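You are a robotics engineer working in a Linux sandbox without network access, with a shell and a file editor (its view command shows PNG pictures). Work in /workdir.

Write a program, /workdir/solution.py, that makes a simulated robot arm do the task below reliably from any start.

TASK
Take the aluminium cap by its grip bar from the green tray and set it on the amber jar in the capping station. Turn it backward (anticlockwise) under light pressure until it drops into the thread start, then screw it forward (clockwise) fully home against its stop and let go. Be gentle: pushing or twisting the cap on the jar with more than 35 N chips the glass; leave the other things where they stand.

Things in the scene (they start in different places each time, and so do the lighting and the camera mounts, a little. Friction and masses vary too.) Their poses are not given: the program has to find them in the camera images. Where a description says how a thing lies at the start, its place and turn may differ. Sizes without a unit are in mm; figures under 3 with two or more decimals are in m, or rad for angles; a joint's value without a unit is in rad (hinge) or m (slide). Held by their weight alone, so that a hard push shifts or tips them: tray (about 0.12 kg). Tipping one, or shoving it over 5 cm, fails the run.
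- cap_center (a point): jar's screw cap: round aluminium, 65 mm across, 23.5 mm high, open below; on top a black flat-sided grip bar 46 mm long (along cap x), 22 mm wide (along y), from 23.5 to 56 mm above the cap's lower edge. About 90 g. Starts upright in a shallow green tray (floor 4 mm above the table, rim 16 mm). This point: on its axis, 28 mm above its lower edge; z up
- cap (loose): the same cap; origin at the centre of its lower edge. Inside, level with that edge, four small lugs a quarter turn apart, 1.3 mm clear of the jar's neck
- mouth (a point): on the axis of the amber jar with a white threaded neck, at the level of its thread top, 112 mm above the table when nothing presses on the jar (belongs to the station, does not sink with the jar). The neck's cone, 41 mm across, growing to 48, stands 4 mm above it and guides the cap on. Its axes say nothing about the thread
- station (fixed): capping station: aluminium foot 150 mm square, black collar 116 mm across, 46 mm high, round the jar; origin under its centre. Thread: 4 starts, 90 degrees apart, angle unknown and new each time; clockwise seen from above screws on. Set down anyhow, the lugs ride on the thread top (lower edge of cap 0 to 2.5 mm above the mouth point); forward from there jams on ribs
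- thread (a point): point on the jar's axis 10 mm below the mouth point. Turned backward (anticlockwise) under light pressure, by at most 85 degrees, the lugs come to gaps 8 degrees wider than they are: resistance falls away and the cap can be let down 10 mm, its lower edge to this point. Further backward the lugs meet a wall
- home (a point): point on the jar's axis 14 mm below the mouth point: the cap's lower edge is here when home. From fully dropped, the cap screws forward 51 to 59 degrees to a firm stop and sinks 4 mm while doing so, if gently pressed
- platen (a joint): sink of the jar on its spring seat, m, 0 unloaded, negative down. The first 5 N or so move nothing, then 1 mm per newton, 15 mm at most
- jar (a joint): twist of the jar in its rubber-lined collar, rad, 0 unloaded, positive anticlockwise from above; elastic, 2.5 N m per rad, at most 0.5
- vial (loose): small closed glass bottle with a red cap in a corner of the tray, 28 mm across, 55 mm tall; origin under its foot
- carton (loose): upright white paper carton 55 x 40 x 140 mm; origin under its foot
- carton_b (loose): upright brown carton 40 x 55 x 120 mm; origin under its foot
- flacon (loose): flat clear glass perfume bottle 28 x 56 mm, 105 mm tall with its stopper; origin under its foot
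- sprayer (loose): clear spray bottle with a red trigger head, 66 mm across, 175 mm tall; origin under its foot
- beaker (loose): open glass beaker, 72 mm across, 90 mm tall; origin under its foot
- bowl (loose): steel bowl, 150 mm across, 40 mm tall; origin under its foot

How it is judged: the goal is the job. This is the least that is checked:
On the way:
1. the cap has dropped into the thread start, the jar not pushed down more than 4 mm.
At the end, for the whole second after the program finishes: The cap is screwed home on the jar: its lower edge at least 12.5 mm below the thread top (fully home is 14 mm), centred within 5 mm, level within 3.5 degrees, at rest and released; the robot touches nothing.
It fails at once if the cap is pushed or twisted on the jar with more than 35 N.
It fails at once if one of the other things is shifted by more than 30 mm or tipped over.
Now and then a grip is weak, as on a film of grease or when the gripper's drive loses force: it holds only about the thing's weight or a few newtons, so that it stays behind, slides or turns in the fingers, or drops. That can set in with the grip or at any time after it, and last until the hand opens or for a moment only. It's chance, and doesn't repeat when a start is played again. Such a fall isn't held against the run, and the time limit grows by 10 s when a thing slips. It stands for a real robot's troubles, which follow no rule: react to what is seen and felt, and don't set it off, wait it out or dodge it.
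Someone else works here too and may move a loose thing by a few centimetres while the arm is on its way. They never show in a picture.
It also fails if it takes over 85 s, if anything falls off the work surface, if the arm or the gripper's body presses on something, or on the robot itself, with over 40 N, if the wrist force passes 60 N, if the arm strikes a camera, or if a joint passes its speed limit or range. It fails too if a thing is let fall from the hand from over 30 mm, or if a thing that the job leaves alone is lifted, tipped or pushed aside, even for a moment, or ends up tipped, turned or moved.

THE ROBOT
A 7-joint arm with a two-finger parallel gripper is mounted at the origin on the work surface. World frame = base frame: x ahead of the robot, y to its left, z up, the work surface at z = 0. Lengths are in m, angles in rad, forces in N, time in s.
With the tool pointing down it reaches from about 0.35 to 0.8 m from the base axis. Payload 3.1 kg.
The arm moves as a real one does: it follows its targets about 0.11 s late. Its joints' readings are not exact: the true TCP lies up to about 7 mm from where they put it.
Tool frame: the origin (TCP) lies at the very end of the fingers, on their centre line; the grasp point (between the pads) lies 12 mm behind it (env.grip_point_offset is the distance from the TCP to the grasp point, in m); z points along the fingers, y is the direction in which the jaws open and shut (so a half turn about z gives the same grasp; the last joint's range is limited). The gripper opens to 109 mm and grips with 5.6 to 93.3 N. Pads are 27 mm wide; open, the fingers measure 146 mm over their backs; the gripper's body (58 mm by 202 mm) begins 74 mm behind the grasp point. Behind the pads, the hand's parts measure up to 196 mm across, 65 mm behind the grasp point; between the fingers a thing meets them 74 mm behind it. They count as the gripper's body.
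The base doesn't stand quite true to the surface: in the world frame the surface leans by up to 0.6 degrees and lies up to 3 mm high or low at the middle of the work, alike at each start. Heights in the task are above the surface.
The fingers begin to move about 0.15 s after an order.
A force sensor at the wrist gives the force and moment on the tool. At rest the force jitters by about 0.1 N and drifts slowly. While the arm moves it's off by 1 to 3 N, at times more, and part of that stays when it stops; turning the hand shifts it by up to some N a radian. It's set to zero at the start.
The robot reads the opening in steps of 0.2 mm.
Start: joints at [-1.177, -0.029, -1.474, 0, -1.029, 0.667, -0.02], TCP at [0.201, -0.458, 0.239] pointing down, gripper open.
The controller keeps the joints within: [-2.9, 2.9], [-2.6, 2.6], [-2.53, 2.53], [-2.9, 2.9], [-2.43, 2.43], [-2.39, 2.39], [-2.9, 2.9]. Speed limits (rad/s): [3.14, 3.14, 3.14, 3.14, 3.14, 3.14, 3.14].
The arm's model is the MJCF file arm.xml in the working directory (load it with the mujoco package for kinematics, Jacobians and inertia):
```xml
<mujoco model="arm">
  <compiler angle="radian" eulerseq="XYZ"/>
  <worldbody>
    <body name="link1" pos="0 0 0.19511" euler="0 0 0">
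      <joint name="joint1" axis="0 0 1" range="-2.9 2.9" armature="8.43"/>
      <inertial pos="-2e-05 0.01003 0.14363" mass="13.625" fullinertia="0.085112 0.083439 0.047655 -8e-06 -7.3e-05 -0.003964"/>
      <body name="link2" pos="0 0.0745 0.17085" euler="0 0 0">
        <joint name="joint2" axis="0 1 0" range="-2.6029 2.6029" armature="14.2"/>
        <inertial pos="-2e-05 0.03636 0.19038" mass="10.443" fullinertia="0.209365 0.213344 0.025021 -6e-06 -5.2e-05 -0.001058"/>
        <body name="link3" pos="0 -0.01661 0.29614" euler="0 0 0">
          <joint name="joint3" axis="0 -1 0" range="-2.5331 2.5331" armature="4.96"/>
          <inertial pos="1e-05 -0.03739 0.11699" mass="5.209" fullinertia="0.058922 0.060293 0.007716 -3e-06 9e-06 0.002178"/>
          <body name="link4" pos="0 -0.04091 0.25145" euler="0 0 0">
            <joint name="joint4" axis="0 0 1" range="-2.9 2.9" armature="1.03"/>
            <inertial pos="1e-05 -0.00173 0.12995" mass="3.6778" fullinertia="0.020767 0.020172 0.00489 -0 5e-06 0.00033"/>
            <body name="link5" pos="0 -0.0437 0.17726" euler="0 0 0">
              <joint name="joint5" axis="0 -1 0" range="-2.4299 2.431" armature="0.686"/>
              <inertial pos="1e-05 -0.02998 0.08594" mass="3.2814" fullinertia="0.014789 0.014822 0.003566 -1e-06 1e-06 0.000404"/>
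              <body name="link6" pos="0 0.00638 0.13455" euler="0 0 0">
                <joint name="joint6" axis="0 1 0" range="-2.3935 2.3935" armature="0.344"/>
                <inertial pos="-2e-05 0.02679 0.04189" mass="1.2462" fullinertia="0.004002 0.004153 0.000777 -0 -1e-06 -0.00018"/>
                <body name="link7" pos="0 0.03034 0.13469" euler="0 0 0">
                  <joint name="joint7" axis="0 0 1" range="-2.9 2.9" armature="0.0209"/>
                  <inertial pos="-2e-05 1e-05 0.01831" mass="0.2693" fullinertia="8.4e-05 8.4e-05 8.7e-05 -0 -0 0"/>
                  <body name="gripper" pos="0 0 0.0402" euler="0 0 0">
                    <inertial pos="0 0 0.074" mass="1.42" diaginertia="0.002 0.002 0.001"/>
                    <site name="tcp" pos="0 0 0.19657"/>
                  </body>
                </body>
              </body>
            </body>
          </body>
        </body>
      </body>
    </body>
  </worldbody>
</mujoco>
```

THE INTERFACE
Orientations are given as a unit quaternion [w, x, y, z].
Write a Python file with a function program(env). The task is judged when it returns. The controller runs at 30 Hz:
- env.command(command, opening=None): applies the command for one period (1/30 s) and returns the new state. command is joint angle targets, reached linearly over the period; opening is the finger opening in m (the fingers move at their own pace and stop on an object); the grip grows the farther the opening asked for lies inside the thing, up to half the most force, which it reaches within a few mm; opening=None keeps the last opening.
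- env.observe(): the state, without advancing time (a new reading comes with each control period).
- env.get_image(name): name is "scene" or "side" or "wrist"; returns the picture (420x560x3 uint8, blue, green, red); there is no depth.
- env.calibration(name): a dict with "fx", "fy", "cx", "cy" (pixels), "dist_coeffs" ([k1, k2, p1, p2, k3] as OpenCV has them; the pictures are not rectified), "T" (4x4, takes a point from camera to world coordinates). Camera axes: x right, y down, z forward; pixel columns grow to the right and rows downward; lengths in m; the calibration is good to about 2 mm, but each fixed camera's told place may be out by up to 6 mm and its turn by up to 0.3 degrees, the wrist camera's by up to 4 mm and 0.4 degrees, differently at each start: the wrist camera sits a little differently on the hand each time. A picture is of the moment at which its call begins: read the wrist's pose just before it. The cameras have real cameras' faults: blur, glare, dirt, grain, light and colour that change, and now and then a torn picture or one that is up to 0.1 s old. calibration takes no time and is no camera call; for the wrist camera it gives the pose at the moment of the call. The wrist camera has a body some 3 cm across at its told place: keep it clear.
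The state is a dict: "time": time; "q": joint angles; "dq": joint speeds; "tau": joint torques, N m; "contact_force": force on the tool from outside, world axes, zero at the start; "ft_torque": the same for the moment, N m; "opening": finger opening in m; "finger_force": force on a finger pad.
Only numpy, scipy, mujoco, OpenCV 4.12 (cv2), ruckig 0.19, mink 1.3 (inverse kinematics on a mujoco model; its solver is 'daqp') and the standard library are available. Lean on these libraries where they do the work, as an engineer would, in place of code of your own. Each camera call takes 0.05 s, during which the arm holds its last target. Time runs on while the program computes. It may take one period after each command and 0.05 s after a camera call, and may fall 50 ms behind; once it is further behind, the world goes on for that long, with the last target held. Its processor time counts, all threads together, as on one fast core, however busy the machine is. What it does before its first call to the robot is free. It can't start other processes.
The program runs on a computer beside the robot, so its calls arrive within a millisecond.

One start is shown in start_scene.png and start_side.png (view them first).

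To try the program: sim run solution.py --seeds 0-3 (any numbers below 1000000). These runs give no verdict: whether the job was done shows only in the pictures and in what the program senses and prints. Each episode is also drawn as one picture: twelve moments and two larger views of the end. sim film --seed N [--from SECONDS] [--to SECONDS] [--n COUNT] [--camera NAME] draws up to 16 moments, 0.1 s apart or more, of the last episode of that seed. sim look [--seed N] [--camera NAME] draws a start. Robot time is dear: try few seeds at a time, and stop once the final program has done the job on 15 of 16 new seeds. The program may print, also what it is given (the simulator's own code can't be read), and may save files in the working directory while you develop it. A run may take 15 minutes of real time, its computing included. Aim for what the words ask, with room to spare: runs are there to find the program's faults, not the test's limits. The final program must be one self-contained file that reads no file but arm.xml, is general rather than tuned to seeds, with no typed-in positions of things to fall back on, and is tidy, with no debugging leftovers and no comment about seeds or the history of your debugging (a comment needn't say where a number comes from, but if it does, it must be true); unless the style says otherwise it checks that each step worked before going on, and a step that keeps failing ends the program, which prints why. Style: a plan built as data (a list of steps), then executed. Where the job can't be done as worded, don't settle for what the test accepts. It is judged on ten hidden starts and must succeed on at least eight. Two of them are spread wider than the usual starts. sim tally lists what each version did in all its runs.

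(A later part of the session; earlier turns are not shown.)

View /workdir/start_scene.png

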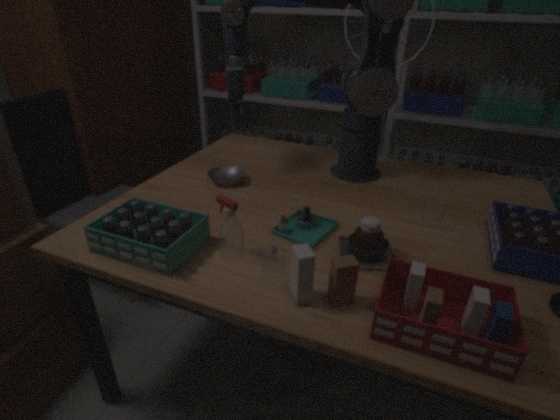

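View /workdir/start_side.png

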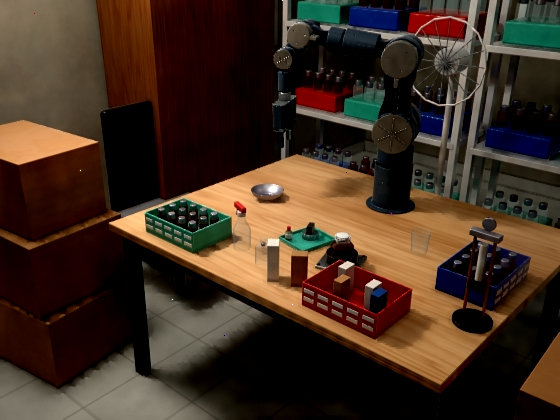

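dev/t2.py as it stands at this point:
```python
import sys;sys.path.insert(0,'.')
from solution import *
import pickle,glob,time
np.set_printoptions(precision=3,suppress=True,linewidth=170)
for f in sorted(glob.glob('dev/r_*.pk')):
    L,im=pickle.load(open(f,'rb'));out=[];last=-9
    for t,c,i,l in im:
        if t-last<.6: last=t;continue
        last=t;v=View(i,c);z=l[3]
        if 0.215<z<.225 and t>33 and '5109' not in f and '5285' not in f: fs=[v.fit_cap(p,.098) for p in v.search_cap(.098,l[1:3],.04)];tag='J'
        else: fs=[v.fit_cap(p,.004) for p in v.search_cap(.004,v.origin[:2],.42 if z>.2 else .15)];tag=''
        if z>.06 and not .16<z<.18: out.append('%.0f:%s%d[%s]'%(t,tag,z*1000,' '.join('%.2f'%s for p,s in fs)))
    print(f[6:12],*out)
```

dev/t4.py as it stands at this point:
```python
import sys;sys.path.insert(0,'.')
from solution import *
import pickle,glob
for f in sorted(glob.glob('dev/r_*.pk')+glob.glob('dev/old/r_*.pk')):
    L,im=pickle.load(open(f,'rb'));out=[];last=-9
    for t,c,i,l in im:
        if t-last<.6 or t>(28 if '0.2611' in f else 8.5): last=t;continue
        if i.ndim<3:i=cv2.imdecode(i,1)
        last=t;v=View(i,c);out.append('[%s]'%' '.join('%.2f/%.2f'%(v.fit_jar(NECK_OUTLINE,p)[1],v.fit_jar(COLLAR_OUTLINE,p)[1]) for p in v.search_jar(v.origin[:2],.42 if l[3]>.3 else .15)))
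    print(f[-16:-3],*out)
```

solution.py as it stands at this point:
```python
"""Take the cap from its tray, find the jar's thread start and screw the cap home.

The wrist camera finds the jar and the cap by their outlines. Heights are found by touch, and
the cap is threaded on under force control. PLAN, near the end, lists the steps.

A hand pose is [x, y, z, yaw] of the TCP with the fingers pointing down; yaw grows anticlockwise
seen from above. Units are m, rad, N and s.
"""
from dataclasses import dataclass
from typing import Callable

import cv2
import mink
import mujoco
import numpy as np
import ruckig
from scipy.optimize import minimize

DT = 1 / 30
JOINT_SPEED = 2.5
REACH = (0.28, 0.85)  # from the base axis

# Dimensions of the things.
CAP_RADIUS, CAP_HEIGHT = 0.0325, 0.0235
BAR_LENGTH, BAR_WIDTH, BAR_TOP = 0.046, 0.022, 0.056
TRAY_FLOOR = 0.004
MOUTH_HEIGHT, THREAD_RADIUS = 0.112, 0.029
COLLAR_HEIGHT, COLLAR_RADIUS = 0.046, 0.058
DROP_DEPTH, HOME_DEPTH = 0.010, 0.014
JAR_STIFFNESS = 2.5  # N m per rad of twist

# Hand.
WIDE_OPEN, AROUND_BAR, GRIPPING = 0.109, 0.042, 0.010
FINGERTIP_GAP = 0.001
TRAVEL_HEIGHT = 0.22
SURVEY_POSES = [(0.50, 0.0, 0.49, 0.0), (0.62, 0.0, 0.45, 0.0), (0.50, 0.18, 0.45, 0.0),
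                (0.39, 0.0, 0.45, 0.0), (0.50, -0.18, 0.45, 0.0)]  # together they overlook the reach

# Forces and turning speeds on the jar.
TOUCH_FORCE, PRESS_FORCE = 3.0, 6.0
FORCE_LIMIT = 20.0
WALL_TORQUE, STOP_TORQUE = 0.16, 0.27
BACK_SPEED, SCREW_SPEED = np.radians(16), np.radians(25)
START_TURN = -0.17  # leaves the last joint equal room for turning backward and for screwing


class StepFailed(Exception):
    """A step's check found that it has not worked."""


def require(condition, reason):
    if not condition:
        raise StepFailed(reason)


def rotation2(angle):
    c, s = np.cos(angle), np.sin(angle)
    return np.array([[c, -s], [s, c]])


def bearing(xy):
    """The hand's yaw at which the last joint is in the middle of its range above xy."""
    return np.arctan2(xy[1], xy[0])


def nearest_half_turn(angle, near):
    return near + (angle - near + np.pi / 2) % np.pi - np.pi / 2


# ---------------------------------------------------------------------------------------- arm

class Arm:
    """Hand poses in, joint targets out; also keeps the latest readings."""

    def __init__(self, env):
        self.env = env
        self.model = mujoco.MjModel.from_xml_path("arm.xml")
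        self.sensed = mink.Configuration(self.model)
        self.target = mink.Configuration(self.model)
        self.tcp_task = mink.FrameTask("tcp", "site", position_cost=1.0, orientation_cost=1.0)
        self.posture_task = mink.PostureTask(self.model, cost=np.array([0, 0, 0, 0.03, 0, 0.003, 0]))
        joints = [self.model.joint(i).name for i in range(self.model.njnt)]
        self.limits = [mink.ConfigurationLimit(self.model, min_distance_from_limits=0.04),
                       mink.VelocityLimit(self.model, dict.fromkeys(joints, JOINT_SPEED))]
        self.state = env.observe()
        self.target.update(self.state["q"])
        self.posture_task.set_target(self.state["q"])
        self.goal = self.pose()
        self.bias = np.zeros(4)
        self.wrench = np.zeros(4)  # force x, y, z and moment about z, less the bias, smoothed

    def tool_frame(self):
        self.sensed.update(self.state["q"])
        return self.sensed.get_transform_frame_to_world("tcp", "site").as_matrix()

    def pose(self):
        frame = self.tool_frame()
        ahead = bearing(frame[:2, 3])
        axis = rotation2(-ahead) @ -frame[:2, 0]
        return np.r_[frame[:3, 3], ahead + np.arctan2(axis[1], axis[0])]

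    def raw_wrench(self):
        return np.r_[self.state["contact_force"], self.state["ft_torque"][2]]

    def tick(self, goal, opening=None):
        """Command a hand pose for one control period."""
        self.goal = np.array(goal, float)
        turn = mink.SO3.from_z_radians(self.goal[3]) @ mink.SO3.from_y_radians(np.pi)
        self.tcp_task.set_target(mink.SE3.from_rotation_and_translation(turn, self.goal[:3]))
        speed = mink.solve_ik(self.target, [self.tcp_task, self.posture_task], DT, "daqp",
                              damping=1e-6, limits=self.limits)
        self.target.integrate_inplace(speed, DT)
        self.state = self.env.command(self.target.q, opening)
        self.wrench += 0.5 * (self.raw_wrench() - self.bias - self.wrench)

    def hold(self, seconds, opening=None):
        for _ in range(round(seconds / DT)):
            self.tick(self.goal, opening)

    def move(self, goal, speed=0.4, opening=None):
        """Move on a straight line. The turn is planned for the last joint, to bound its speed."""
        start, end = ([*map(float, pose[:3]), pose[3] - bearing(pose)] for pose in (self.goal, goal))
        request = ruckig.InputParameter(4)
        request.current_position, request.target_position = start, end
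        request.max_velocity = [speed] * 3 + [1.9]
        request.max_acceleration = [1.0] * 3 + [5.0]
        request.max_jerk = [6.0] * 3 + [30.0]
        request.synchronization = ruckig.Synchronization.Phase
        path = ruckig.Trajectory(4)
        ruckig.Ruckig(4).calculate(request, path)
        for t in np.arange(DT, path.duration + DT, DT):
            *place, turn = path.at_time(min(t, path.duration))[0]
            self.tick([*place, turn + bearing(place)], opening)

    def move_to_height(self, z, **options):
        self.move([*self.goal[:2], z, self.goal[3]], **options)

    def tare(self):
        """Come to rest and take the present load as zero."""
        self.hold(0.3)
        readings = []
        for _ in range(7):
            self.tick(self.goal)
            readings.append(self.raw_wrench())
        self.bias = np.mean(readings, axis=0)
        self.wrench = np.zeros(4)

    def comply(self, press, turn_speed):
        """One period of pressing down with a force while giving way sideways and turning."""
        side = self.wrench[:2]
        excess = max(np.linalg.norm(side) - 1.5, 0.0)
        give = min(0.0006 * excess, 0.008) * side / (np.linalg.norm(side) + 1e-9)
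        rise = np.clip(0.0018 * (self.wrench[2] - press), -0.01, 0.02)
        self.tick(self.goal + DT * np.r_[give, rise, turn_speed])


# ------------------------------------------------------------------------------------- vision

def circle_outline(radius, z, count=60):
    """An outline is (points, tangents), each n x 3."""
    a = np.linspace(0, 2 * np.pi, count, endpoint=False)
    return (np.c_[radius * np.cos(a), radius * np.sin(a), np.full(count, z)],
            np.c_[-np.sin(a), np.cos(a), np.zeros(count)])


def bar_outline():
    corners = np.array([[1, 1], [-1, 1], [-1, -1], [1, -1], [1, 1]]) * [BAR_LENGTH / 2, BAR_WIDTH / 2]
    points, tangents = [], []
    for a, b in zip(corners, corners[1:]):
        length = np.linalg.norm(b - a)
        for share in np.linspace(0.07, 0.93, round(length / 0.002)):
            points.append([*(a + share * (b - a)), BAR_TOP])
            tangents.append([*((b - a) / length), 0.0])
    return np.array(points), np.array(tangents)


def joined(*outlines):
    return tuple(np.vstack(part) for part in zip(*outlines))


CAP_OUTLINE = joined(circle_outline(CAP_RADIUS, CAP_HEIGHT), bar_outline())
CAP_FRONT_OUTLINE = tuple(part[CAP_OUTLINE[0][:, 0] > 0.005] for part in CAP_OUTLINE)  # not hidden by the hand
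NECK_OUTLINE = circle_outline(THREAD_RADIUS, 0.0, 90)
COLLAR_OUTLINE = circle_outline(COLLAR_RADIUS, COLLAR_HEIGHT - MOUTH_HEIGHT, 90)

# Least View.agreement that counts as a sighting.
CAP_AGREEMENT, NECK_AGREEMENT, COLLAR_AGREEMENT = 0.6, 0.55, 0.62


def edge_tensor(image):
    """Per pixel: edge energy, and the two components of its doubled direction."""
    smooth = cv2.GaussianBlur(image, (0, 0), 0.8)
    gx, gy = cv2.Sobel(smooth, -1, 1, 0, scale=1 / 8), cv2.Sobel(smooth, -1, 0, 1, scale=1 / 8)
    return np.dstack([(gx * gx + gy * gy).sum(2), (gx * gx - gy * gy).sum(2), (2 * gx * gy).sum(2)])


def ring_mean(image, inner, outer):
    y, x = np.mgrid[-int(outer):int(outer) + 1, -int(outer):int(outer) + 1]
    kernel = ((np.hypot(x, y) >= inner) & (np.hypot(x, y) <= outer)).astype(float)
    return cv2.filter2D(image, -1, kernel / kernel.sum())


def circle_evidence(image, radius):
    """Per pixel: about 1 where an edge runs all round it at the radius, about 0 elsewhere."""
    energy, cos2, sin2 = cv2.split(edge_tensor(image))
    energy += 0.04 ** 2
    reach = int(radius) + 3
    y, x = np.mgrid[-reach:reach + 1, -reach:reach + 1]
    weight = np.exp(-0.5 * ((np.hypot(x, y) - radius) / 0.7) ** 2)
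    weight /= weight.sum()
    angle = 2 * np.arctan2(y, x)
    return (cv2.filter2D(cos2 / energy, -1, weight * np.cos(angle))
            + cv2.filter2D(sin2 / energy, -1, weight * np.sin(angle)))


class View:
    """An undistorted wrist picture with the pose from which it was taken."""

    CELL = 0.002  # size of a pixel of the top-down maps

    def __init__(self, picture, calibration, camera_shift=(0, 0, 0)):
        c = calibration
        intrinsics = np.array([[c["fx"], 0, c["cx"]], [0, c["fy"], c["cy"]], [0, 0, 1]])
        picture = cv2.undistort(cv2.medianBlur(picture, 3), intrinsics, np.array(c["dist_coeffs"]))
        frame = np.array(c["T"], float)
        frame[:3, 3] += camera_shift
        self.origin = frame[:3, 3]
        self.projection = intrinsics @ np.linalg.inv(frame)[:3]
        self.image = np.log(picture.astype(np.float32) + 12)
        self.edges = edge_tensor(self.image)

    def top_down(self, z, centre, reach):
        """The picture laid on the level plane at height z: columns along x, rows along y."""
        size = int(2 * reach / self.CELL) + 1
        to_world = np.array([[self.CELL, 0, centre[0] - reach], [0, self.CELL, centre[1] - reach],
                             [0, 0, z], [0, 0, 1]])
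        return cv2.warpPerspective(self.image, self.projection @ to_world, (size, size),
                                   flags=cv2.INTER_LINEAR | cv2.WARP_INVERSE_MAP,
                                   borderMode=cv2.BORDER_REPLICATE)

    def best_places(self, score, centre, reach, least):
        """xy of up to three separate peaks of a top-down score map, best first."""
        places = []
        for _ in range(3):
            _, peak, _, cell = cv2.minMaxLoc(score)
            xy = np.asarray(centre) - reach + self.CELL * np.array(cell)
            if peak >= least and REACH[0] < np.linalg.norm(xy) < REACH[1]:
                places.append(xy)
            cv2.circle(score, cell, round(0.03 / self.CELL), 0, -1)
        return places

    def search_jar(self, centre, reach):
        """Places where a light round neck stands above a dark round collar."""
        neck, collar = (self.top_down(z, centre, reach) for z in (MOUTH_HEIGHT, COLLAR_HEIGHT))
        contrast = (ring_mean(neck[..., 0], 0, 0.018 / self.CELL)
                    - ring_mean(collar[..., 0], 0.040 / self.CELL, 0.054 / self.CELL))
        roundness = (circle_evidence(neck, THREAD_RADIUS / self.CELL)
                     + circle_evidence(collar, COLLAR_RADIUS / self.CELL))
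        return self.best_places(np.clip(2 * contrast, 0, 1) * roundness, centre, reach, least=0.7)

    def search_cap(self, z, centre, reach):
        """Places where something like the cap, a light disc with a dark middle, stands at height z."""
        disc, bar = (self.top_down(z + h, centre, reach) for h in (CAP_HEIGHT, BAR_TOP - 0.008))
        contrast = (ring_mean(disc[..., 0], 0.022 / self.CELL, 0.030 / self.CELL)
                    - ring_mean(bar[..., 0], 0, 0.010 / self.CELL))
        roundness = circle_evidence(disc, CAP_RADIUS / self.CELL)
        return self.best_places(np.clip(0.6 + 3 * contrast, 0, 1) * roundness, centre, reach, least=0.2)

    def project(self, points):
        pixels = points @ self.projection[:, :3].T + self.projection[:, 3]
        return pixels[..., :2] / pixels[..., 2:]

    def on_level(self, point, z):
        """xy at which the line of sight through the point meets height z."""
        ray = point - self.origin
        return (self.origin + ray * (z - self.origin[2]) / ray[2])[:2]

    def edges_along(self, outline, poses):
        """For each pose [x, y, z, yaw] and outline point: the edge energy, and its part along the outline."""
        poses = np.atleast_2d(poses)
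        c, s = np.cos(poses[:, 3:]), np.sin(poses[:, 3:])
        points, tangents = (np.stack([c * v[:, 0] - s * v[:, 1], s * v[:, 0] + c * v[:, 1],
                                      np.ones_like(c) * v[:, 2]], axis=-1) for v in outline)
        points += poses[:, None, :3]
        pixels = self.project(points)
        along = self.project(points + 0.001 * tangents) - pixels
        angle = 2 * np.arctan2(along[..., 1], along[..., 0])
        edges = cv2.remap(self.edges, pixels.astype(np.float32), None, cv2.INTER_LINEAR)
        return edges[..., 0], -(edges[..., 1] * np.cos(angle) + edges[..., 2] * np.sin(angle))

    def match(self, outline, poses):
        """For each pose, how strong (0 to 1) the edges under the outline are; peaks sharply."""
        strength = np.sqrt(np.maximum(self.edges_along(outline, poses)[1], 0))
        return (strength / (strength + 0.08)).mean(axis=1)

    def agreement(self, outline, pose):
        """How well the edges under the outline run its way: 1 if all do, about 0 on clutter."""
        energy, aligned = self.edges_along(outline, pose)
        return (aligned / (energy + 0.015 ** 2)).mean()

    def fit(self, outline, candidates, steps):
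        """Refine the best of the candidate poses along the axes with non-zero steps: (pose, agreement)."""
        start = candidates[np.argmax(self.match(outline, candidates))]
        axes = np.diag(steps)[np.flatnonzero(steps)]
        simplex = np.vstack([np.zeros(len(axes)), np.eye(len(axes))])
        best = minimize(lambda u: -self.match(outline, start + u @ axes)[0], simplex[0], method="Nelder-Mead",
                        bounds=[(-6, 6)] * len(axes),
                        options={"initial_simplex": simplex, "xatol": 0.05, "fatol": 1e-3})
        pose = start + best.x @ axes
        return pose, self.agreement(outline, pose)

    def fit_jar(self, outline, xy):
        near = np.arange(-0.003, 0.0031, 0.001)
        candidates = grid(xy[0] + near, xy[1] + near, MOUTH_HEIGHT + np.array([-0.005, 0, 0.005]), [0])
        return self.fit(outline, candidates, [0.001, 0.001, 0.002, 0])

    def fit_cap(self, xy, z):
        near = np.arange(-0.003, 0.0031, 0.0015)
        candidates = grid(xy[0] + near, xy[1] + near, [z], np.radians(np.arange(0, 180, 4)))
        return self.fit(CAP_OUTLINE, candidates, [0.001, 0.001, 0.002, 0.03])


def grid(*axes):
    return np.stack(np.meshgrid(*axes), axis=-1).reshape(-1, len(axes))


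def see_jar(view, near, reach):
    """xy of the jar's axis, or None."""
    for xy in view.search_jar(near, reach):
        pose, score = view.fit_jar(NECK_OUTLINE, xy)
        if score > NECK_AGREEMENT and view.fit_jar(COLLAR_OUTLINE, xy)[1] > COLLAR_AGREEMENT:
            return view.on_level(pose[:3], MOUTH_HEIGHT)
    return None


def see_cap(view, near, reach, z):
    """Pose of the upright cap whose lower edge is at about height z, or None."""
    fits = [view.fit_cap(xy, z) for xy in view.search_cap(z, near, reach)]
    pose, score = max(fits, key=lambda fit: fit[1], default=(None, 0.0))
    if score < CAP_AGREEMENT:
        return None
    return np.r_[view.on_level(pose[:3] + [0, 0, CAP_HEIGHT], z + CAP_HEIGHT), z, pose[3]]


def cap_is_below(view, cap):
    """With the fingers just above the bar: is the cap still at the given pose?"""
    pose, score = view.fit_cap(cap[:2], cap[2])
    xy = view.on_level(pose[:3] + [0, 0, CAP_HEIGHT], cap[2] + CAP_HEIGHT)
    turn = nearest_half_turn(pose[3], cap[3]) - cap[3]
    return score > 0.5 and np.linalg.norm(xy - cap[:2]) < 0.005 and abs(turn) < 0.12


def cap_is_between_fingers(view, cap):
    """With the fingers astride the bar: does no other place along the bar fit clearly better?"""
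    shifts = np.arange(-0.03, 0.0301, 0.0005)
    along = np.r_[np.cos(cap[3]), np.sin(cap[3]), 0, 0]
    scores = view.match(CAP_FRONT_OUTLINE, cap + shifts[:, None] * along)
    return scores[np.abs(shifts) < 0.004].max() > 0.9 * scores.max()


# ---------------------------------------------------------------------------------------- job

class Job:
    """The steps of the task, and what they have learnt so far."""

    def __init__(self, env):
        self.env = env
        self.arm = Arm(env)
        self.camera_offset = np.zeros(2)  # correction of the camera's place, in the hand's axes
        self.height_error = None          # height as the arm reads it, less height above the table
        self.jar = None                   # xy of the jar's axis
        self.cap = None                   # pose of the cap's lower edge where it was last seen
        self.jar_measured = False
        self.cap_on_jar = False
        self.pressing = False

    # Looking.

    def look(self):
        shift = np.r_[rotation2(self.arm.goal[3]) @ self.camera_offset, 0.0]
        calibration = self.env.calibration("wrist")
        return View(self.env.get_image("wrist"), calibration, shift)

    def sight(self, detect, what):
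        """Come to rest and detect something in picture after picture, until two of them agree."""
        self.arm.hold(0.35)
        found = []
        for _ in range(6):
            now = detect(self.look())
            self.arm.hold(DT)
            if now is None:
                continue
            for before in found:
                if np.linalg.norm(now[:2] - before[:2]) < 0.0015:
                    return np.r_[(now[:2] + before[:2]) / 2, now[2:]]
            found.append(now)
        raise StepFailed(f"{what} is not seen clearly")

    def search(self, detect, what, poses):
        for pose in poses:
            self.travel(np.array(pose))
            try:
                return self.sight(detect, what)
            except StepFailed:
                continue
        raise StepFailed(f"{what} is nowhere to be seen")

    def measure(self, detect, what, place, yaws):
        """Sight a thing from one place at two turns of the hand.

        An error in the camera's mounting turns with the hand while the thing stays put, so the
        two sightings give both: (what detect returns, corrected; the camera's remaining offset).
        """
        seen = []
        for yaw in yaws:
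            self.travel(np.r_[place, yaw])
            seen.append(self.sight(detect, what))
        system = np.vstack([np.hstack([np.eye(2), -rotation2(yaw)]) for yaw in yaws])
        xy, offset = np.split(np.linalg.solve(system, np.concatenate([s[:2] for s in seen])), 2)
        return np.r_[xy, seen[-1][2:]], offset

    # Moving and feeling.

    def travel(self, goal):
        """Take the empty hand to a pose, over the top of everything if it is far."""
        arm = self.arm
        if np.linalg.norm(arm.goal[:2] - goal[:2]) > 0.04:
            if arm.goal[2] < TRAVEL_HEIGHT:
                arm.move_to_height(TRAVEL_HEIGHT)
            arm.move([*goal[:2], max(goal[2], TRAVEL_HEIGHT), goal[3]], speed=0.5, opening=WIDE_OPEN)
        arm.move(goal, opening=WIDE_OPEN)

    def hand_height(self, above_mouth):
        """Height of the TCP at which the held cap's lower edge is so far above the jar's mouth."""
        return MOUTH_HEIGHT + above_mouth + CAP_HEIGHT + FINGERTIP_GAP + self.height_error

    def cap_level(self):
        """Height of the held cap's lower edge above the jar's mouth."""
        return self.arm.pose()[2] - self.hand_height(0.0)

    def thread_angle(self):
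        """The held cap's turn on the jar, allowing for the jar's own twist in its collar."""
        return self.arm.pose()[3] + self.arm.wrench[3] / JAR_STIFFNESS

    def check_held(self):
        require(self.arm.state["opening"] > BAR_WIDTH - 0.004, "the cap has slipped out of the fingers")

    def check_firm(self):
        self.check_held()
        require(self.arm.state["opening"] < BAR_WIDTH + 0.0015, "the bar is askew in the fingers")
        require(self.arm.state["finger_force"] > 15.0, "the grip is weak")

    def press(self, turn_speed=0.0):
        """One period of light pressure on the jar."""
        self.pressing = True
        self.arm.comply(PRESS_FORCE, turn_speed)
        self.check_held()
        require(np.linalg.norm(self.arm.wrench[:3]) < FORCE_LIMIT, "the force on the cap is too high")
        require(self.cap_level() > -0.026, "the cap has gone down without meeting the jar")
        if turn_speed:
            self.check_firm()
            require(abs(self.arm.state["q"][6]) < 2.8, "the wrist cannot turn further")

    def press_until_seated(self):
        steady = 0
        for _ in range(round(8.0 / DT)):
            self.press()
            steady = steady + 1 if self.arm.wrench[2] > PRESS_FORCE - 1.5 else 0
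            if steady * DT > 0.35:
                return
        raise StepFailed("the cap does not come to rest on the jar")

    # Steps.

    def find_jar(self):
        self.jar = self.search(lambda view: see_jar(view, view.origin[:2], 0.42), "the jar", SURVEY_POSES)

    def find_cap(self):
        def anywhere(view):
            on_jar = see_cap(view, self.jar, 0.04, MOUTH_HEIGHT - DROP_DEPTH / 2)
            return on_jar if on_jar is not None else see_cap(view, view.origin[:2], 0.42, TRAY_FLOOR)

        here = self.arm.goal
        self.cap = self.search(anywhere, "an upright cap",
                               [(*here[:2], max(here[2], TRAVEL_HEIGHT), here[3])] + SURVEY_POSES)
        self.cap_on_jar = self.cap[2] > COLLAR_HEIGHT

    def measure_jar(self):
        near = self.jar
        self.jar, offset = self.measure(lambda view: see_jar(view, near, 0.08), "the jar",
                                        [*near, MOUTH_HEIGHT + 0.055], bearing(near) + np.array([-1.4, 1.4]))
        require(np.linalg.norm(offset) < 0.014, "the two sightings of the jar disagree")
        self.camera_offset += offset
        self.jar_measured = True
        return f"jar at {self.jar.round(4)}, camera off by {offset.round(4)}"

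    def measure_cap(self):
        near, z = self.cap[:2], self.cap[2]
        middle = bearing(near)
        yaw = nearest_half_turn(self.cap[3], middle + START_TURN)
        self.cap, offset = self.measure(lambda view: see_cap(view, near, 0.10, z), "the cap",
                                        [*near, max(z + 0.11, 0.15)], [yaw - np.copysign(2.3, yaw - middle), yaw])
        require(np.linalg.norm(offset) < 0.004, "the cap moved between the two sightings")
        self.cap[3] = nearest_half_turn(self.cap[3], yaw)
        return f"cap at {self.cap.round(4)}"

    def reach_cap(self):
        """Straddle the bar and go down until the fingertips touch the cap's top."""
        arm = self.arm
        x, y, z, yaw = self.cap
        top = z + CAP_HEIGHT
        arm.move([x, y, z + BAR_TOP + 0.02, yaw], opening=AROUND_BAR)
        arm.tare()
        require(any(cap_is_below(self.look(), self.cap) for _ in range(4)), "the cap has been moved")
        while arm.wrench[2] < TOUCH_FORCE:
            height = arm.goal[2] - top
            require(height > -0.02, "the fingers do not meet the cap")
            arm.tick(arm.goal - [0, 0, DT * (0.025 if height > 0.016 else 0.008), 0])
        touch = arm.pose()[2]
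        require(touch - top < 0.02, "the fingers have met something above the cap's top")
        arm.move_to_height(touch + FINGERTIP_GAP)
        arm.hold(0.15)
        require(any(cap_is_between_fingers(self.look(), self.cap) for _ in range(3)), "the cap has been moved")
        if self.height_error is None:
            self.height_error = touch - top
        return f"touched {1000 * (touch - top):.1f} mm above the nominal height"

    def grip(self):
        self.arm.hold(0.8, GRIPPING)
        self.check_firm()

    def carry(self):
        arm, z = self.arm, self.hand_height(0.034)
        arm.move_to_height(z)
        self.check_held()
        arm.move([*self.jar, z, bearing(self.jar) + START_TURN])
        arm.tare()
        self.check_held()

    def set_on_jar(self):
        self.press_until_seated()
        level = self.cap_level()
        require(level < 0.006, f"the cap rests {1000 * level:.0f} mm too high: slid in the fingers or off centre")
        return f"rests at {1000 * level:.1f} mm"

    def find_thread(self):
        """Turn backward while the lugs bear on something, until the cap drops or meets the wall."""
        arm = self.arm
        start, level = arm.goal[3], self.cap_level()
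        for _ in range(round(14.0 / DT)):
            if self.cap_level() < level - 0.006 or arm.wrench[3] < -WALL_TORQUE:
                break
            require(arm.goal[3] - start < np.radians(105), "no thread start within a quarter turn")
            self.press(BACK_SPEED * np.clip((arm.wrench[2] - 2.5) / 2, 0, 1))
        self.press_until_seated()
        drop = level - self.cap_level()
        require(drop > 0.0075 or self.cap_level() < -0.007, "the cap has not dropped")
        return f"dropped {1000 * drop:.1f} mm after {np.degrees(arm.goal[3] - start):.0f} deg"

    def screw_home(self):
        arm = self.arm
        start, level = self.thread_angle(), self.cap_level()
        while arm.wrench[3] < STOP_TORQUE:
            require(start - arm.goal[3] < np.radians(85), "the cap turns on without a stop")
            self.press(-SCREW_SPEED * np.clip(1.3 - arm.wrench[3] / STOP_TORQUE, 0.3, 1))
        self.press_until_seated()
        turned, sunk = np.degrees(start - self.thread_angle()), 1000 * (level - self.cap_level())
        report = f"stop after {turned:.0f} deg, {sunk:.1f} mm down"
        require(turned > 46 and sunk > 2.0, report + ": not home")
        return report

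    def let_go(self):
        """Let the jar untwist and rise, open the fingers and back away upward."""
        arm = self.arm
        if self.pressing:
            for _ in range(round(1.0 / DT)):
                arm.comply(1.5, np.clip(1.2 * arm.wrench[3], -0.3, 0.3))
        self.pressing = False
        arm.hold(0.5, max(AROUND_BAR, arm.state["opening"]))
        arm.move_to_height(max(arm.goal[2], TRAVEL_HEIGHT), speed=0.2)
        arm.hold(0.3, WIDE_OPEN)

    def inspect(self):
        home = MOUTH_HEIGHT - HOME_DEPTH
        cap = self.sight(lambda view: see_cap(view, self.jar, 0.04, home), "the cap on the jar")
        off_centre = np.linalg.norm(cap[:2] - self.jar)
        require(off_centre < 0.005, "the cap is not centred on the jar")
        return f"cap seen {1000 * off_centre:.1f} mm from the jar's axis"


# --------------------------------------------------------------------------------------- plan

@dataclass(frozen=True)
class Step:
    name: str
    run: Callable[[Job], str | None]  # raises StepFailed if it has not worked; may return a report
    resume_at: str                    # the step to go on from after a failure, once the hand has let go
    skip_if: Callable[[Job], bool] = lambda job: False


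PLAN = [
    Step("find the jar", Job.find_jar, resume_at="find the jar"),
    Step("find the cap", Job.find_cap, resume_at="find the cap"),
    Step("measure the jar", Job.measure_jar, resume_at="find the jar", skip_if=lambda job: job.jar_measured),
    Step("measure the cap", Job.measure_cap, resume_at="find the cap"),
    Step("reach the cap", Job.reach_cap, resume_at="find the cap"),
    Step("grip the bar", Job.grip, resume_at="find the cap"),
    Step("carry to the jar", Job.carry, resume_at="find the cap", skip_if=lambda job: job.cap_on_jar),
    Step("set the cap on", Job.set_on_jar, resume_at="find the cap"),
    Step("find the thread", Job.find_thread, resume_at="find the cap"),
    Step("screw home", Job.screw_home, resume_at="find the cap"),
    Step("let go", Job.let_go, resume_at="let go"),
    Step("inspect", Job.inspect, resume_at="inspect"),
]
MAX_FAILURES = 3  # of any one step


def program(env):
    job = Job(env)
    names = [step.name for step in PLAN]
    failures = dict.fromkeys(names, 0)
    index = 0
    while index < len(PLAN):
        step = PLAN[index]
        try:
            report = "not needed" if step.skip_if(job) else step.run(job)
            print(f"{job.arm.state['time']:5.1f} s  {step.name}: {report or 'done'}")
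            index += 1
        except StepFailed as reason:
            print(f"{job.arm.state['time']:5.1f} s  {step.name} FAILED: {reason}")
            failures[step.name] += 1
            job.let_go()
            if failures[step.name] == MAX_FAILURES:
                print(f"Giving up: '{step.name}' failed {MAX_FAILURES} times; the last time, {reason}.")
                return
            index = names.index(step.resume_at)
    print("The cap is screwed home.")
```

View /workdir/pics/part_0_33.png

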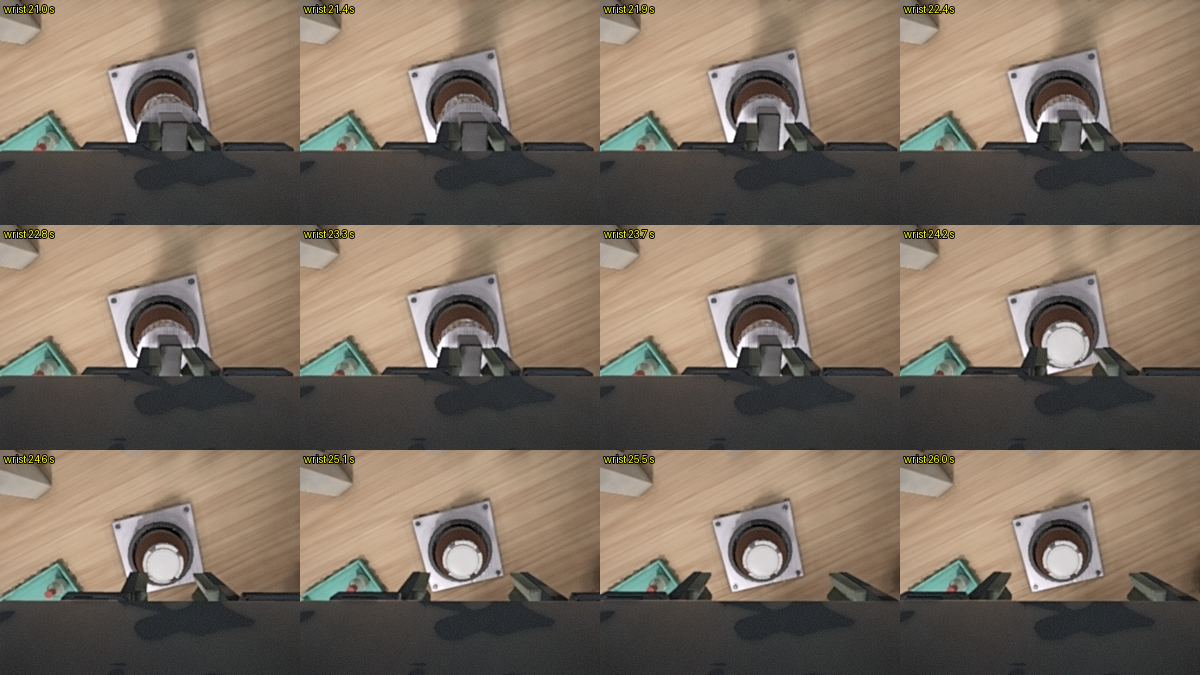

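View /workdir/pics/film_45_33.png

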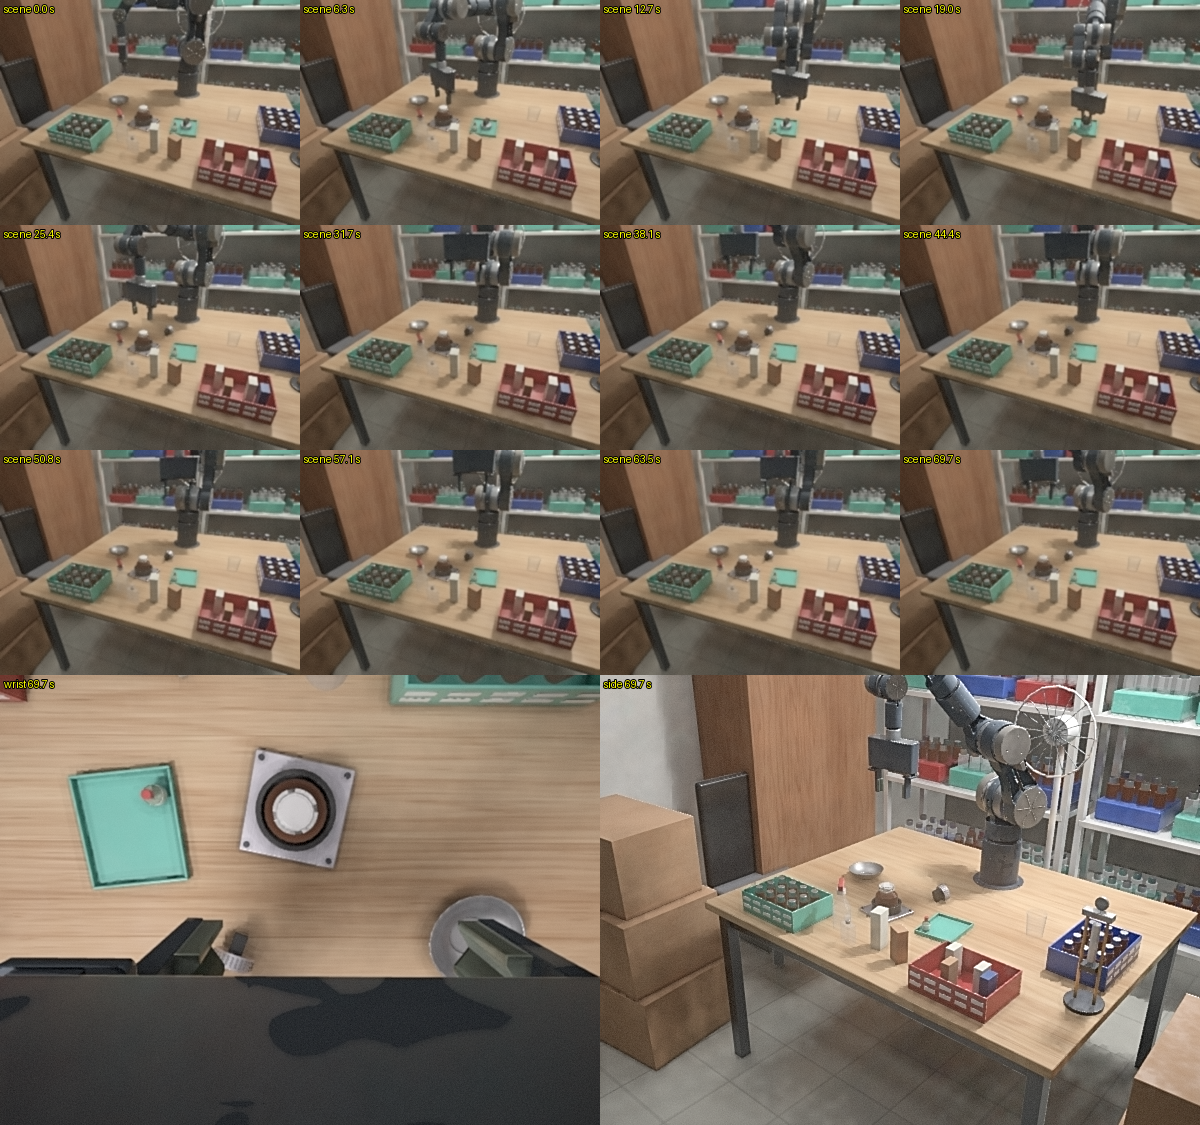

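```bash
cd /workdir; python - <<'E'
s=open('solution.py').read()
def rep(a,b):
    global s
    assert s.count(a)==1,(s.count(a),a); s=s.replace(a,b)
i=s.index("    def search_cap");j=s.index("    def project")
s=s[:i]+'''    def search_cap(self, z, centre, reach):
        """Places where something as round and as wide as the cap stands at height z."""
        roundness = circle_evidence(self.top_down(z + CAP_HEIGHT, centre, reach), CAP_RADIUS / self.CELL)
        return self.best_places(roundness, centre, reach, least=0.25)

'''+s[j:]
rep('''        excess = max(np.linalg.norm(side) - 1.5, 0.0)
        give = min(0.0006 * excess, 0.008)''','''        ignored = 0.6 if self.wrench[2] > 2.5 else 1.5  # in the air, small forces are the sensor's error
        give = np.clip(0.0012 * (np.linalg.norm(side) - ignored), 0, 0.008)''')
rep('''        while arm.wrench[2] < TOUCH_FORCE:
            height = arm.goal[2] - top
            require(height > -0.02, "the fingers do not meet the cap")
            arm.tick(arm.goal - [0, 0, DT * (0.025 if height > 0.016 else 0.008), 0])
        touch = arm.pose()[2]
''','''        require(arm.feel_down(top), "the fingers do not meet the cap")
        touch = arm.pose()[2]
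''')
rep('''    def comply(self''','''    def feel_down(self, expected):
        """Go down, slowly near the expected height, until something is touched; False if nothing is."""
        while self.wrench[2] < TOUCH_FORCE:
            height = self.goal[2] - expected
            if height < -0.02:
                return False
            self.tick(self.goal - [0, 0, DT * (0.025 if height > 0.016 else 0.008), 0])
        return True

    def comply(self''')
rep('''    def inspect(self):''','''    def put_back(self):
        """Return a badly held cap to where it was taken from: let go on the neck, it could topple."""
        arm = self.arm
        if self.holds_cap() and not self.cap_on_jar:
            hanging = max(self.cap_level(), 0.0)
            down = self.cap[2] + CAP_HEIGHT + self.height_error + hanging
            self.pressing = False
            arm.move_to_height(self.hand_height(hanging + 0.02))
            arm.move([*self.cap[:2], arm.goal[2], self.cap[3]])
            arm.move_to_height(down + 0.015)
            arm.tare()
            arm.feel_down(down - 0.005)
        self.let_go()

    def inspect(self):''')
rep('''    def check_held(self):
        require(self.arm.state["opening"] > BAR_WIDTH - 0.004, "the''','''    def holds_cap(self):
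        return self.arm.state["opening"] > BAR_WIDTH - 0.004

    def check_held(self):
        require(self.holds_cap(), "the''')
i=s.index("    run: Callable");j=s.index("\n\nPLAN")
s=s[:i]+'''    run: Callable[[Job], str | None]              # may return a report; raises StepFailed if it has not worked
    resume_at: str                                # after a failure: the step to go on from ...
    recover: Callable[[Job], None] = Job.let_go   # ... once this has freed the hand
    skip_if: Callable[[Job], bool] = lambda job: False
'''+s[j:]
rep('Job.set_on_jar, resume_at="find the cap")','Job.set_on_jar, resume_at="find the cap", recover=Job.put_back)')
rep("            job.let_go()\n","            step.recover(job)\n")
open('solution.py','w').write(s)
E
cat > dev/t2.py <<'E'
import sys;sys.path.insert(0,'.')
from solution import *
import pickle,glob,time
rng=np.random.default_rng(0)
for f in sorted(glob.glob('dev/r_*.pk')+glob.glob('dev/old/r_*.pk')):
    L,im=pickle.load(open(f,'rb'));out=[];last=-9;g=L[L[:,14]>30];tj=g[(g[:,3]>.12)&(g[:,3]<.15)&(g[:,11]>5)][:,0]
    for t,c,i,l in im:
        if t-last<.6: last=t;continue
        if i.ndim<3:i=cv2.imdecode(i,1)
        last=t;v=View(i,c);z=l[3]
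        if z<.1 or .16<z<.18 or l[13]<.1: continue
        J=len(tj) and t>tj[0] and z<.3
        zz=.105 if J else .004;sc=[]
        for k in range(3):
            sc.append([v.fit_cap(p,zz)[1] for p in v.search_cap(zz,(v.origin[:2] if z>.3 else l[1:3])+rng.uniform(-.002,.002,2),.42 if z>.3 else .1)]+[0,0])
        out.append('%s%d:%.2f(%d)/%.2f'%('J'*int(J),z*100,min(max(x) for x in sc),max(np.argmax(x) for x in sc),max(sorted(x)[-2] for x in sc)))
    print(f[-16:-3],*out[:9])
E
python dev/t2.py
```

```text
1.4984_0.2405 45:0.94(0)/0.63 11:0.93(0)/0.41 11:0.89(0)/0.34 J21:0.87(0)/0.40
1.5045_0.2576 45:0.90(0)/0.55 10:0.86(0)/0.28 10:0.85(0)/0.40
1.5056_0.2380 44:0.87(0)/0.56 15:0.90(0)/0.36 15:0.90(0)/0.34 J21:0.87(0)/0.29
1.5061_0.2519 44:0.92(0)/0.60 11:0.91(0)/0.32 11:0.89(0)/0.37 J22:0.86(0)/0.38
1.5062_0.2330 45:0.73(1)/0.61 15:0.82(0)/0.41 15:0.85(0)/0.40 22:0.43(0)/0.35 44:0.89(1)/0.63 15:0.89(0)/0.38 15:0.83(0)/0.40 21:0.88(0)/0.00 15:0.89(0)/0.37
1.5069_0.2362 45:0.92(0)/0.58 10:0.88(0)/0.31 10:0.86(0)/0.32
1.5075_0.2626 44:0.91(1)/0.55 11:0.91(0)/0.40 11:0.92(0)/0.37 J22:0.82(0)/0.37
1.5107_0.2454 45:0.65(1)/0.60 11:0.92(0)/0.38 11:0.84(0)/0.41 J22:0.85(0)/0.36
1.5107_0.2618 45:0.92(0)/0.45 15:0.92(0)/0.33 15:0.91(0)/0.33 J21:0.84(0)/0.38
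1.5109_0.2634 44:0.88(1)/0.54 15:0.92(0)/0.36 15:0.91(0)/0.41 22:0.49(0)/0.45 44:0.59(0)/0.56 15:0.55(0)/0.46 22:0.57(0)/0.48 44:0.60(1)/0.60 14:0.54(0)/0.36
1.5118_0.2647 44:0.74(1)/0.62 11:0.89(0)/0.39 11:0.84(0)/0.31 J22:0.83(0)/0.43
1.5118_0.2694 44:0.93(0)/0.67 15:0.93(0)/0.39 15:0.93(0)/0.45 J21:0.87(0)/0.47
1.5148_0.2432 44:0.91(0)/0.57 15:0.93(0)/0.44 15:0.91(0)/0.38 J21:0.84(0)/0.40
1.5166_0.2425 45:0.90(0)/0.55 15:0.92(0)/0.58 15:0.90(0)/0.56 J21:0.87(0)/0.35
1.5166_0.2611 45:0.92(0)/0.30 45:0.94(0)/0.33 45:0.87(0)/0.43 44:0.92(0)/0.30 45:0.94(0)/0.32 45:0.87(0)/0.41 42:0.85(1)/0.53 15:0.91(0)/0.39 15:0.88(0)/0.31
1.5167_0.2738 44:0.91(0)/0.60 15:0.90(0)/0.46 15:0.92(0)/0.32 J21:0.86(0)/0.41
1.5173_0.2425 44:0.94(0)/0.57 15:0.93(0)/0.39 15:0.91(0)/0.37 J21:0.87(0)/0.40
1.5180_0.2538 45:0.93(0)/0.50 15:0.86(0)/0.40 15:0.90(0)/0.30 J21:0.85(0)/0.29
1.5205_0.2735 45:0.92(0)/0.59 11:0.94(0)/0.43 11:0.91(0)/0.44 J22:0.83(0)/0.42
1.5229_0.2484 45:0.78(1)/0.63 11:0.91(0)/0.41 11:0.86(0)/0.41 J22:0.86(0)/0.44
1.5231_0.2714 45:0.82(1)/0.60 15:0.91(0)/0.48 15:0.89(0)/0.38 J21:0.88(0)/0.38
1.5237_0.2638 45:0.92(0)/0.52 10:0.89(0)/0.45 10:0.88(0)/0.36
1.5285_0.2543 44:0.91(0)/0.45 15:0.91(0)/0.44 15:0.89(0)/0.37 J21:0.85(0)/0.49
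1.5285_0.2588 45:0.79(1)/0.60 15:0.92(0)/0.37 15:0.92(0)/0.48 21:0.91(0)/0.43 15:0.91(0)/0.45 15:0.93(0)/0.50 22:0.45(0)/0.34 45:0.58(0)/0.48 45:0.64(2)/0.63
1.5330_0.2516 45:0.90(0)/0.54 15:0.91(0)/0.40 15:0.94(0)/0.35 J21:0.87(0)/0.46
1.5374_0.2569 44:0.90(1)/0.58 11:0.91(0)/0.34 11:0.89(0)/0.37 J22:0.88(0)/0.38
1.5012_0.2780 49:0.81(1)/0.62 15:0.91(0)/0.44 15:0.93(0)/0.40 J21:0.82(0)/0.33 J21:0.83(0)/0.42 J21:0.89(0)/0.34 J21:0.89(0)/0.36
1.5032_0.2465 49:0.90(1)/0.64 15:0.90(0)/0.33 15:0.88(0)/0.37 22:0.37(2)/0.35 21:0.42(0)/0.42 21:0.39(2)/0.39 J21:0.86(0)/0.39
1.5107_0.2475 49:0.88(0)/0.53 15:0.90(0)/0.34 15:0.86(0)/0.54 J21:0.40(1)/0.39 J21:0.85(0)/0.46 J21:0.37(1)/0.38 J22:0.38(1)/0.38 J21:0.84(0)/0.50 J21:0.38(1)/0.37
1.5206_0.2717 48:0.91(0)/0.61 15:0.92(0)/0.38 15:0.91(0)/0.45 22:0.46(0)/0.43 49:0.57(0)/0.50 44:0.62(0)/0.00 44:0.51(0)/0.46 44:0.56(0)/0.52 44:0.52(0)/0.35
1.5330_0.2543 49:0.86(1)/0.65 15:0.94(0)/0.42 15:0.91(0)/0.44 21:0.38(1)/0.39
1.5333_0.2461 49:0.79(1)/0.59 15:0.91(0)/0.41 15:0.92(0)/0.35 21:0.93(0)/0.36 14:0.91(0)/0.41 15:0.91(0)/0.37 J21:0.88(0)/0.43
```

```bash
cd /workdir; python - <<'E'
s=open('solution.py').read()
def rep(a,b):
    global s
    assert s.count(a)==1,(s.count(a),a); s=s.replace(a,b)
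i=s.index("    def search_cap");j=s.index("    def project")
s=s[:i]+'''    def search_cap(self, z, centre, reach):
        """Places where something like the cap, a light disc with a dark middle, stands at height z."""
        disc, bar = (self.top_down(z + h, centre, reach) for h in (CAP_HEIGHT, BAR_TOP - 0.008))
        contrast = (ring_mean(disc[..., 0], 0.022 / self.CELL, 0.030 / self.CELL)
                    - ring_mean(bar[..., 0], 0, 0.010 / self.CELL))
        roundness = circle_evidence(disc, CAP_RADIUS / self.CELL)
        return self.best_places(np.clip(0.6 + 3 * contrast, 0, 1) * roundness, centre, reach, least=0.2)

'''+s[j:]
rep('''    """Pose of the upright cap whose lower edge is at about height z, or None."""
    fits = [view.fit_cap(xy, z) for xy in view.search_cap(z, near, reach)]
    pose, score = max(fits, key=lambda fit: fit[1], default=(None, 0.0))
''','''    """Pose of the upright cap, at near or within reach of it, its lower edge at about height z; or None."""
    fits = [view.fit_cap(xy, z) for xy in [near, *view.search_cap(z, near, reach)]]
    pose, score = max(fits, key=lambda fit: fit[1])
''')
rep("see_cap(view, self.jar, 0.04, MOUTH_HEIGHT - DROP_DEPTH / 2)","see_cap(view, self.jar, 0.03, MOUTH_HEIGHT - DROP_DEPTH / 2)")
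rep("see_cap(view, self.jar, 0.04, home)","see_cap(view, self.jar, 0.03, home)")
open('solution.py','w').write(s)
E
mv dev/r_*.pk dev/old/
for x in offset:28 weakback:31 dropjar:33 slid:34 weakscrew:35; do m=${x%:*}; (echo; echo "MODE='$m'"; sed 's/1.5,.0216/1.0,.0222/' dev/inj_base.txt) > dev/inj.txt; echo == $m; dev/go ${x#*:} dev/inj.txt | grep -v -e ': done'  -e printed -e 'measure the jar' -e '^1 run'; done
```

```text
== offset
seed 28: ran (41.53 s, 0.49 s of it while the program computed)
  peaks (forces smoothed over 0.04 s; joint_speed as a share of its limit): {'wrist_N': 8.11, 'joint_speed': 0.8}
    key 1.5012_0.2780
     13.6 s  measure the cap: cap at [ 0.527  -0.1947  0.004  -2.0219]
     18.2 s  reach the cap: touched 5.9 mm above the nominal height
    INJECT offset
     25.7 s  set the cap on: rests at 0.2 mm
     34.0 s  find the thread: dropped 12.7 mm after 104 deg
     37.1 s  screw home: stop after 57 deg, 3.7 mm down
     40.2 s  inspect: cap seen 4.7 mm from the jar's axis
    The cap is screwed home.
seed 28 drawn, picture: /workdir/pics/film_46_28.png
== weakback
seed 31: ran (64.75 s, 0.98 s of it while the program computed)
  peaks (forces smoothed over 0.04 s; joint_speed as a share of its limit): {'wrist_N': 9.06, 'joint_speed': 0.8}
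    key 1.5107_0.2475
     13.5 s  measure the cap: cap at [ 0.4655  0.0846  0.004  -0.9361]
     18.0 s  reach the cap: touched 5.9 mm above the nominal height
     25.6 s  set the cap on: rests at -1.9 mm
    INJECT weakback
     26.6 s  find the thread FAILED: the grip is weak
     34.4 s  measure the cap: cap at [ 0.5623 -0.1747  0.107  -0.2255]
     38.3 s  reach the cap: touched 10.6 mm above the nominal height
     39.1 s  carry to the jar: not needed
     39.8 s  set the cap on: rests at -2.2 mm
     40.7 s  find the thread FAILED: the grip is weak
     48.5 s  measure the cap: cap at [ 0.5621 -0.1743  0.107  -0.0156]
     52.4 s  reach the cap: touched 10.6 mm above the nominal height
     53.2 s  carry to the jar: not needed
     53.9 s  set the cap on: rests at -2.4 mm
     57.2 s  find the thread: dropped 9.9 mm after 30 deg
     60.3 s  screw home: stop after 58 deg, 4.0 mm down
     63.5 s  inspect: cap seen 0.6 mm from the jar's axis
    The cap is screwed home.
seed 31 drawn, picture: /workdir/pics/film_47_31.png
== dropjar
seed 33: ran (61.04 s, 1.07 s of it while the program computed)
  peaks (forces smoothed over 0.04 s; joint_speed as a share of its limit): {'wrist_N': 7.59, 'joint_speed': 0.8}
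    key 1.5206_0.2717
     13.6 s  measure the cap: cap at [ 0.5211  0.1062  0.004  -0.273 ]
     18.2 s  reach the cap: touched 5.9 mm above the nominal height
    INJECT dropjar
     22.9 s  set the cap on FAILED: the cap rests 27 mm too high: slid in the fingers or off centre
     34.8 s  measure the cap: cap at [ 0.5219  0.1069  0.004  -0.2758]
     39.4 s  reach the cap: touched 5.9 mm above the nominal height
     46.8 s  set the cap on: rests at 0.5 mm
     53.6 s  find the thread: dropped 12.4 mm after 79 deg
     56.6 s  screw home: stop after 56 deg, 4.1 mm down
     59.7 s  inspect: cap seen 0.1 mm from the jar's axis
    The cap is screwed home.
seed 33 drawn, picture: /workdir/pics/film_48_33.png
== slid
seed 34: ran (59.61 s, 1.04 s of it while the program computed)
  peaks (forces smoothed over 0.04 s; joint_speed as a share of its limit): {'wrist_N': 8.78, 'joint_speed': 0.8}
    key 1.5011_0.2718
     13.4 s  measure the cap: cap at [ 0.5009 -0.0882  0.004  -0.3664]
     18.1 s  reach the cap: touched 5.8 mm above the nominal height
    INJECT slid
     24.2 s  set the cap on FAILED: the cap rests 16 mm too high: slid in the fingers or off centre
     36.4 s  measure the cap: cap at [ 0.5002 -0.0874  0.004  -0.3429]
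     41.0 s  reach the cap: touched 5.7 mm above the nominal height
     48.5 s  set the cap on: rests at -1.6 mm
     52.2 s  find the thread: dropped 10.0 mm after 35 deg
     55.2 s  screw home: stop after 54 deg, 4.0 mm down
     58.3 s  inspect: cap seen 0.7 mm from the jar's axis
    The cap is screwed home.
seed 34 drawn, picture: /workdir/pics/film_49_34.png
== weakscrew
seed 35: ran (55.01 s, 0.81 s of it while the program computed)
  peaks (forces smoothed over 0.04 s; joint_speed as a share of its limit): {'wrist_N': 8.14, 'joint_speed': 0.8}
    key 1.5217_0.2552
     13.5 s  measure the cap: cap at [ 0.4443  0.1618  0.004  -0.3295]
     18.1 s  reach the cap: touched 6.2 mm above the nominal height
     25.7 s  set the cap on: rests at -2.3 mm
     27.9 s  find the thread: dropped 10.2 mm after 10 deg
    INJECT weakscrew
     29.1 s  screw home FAILED: the grip is weak
     37.1 s  measure the cap: cap at [ 0.5123 -0.1237  0.107  -0.8109]
     42.4 s  reach the cap: touched -1.1 mm above the nominal height
     43.3 s  carry to the jar: not needed
     44.0 s  set the cap on: rests at -14.6 mm
     47.0 s  find the thread: dropped -2.2 mm after 43 deg
     50.5 s  screw home: stop after 62 deg, 4.3 mm down
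     53.7 s  inspect: cap seen 0.4 mm from the jar's axis
    The cap is screwed home.
seed 35 drawn, picture: /workdir/pics/film_50_35.png
```

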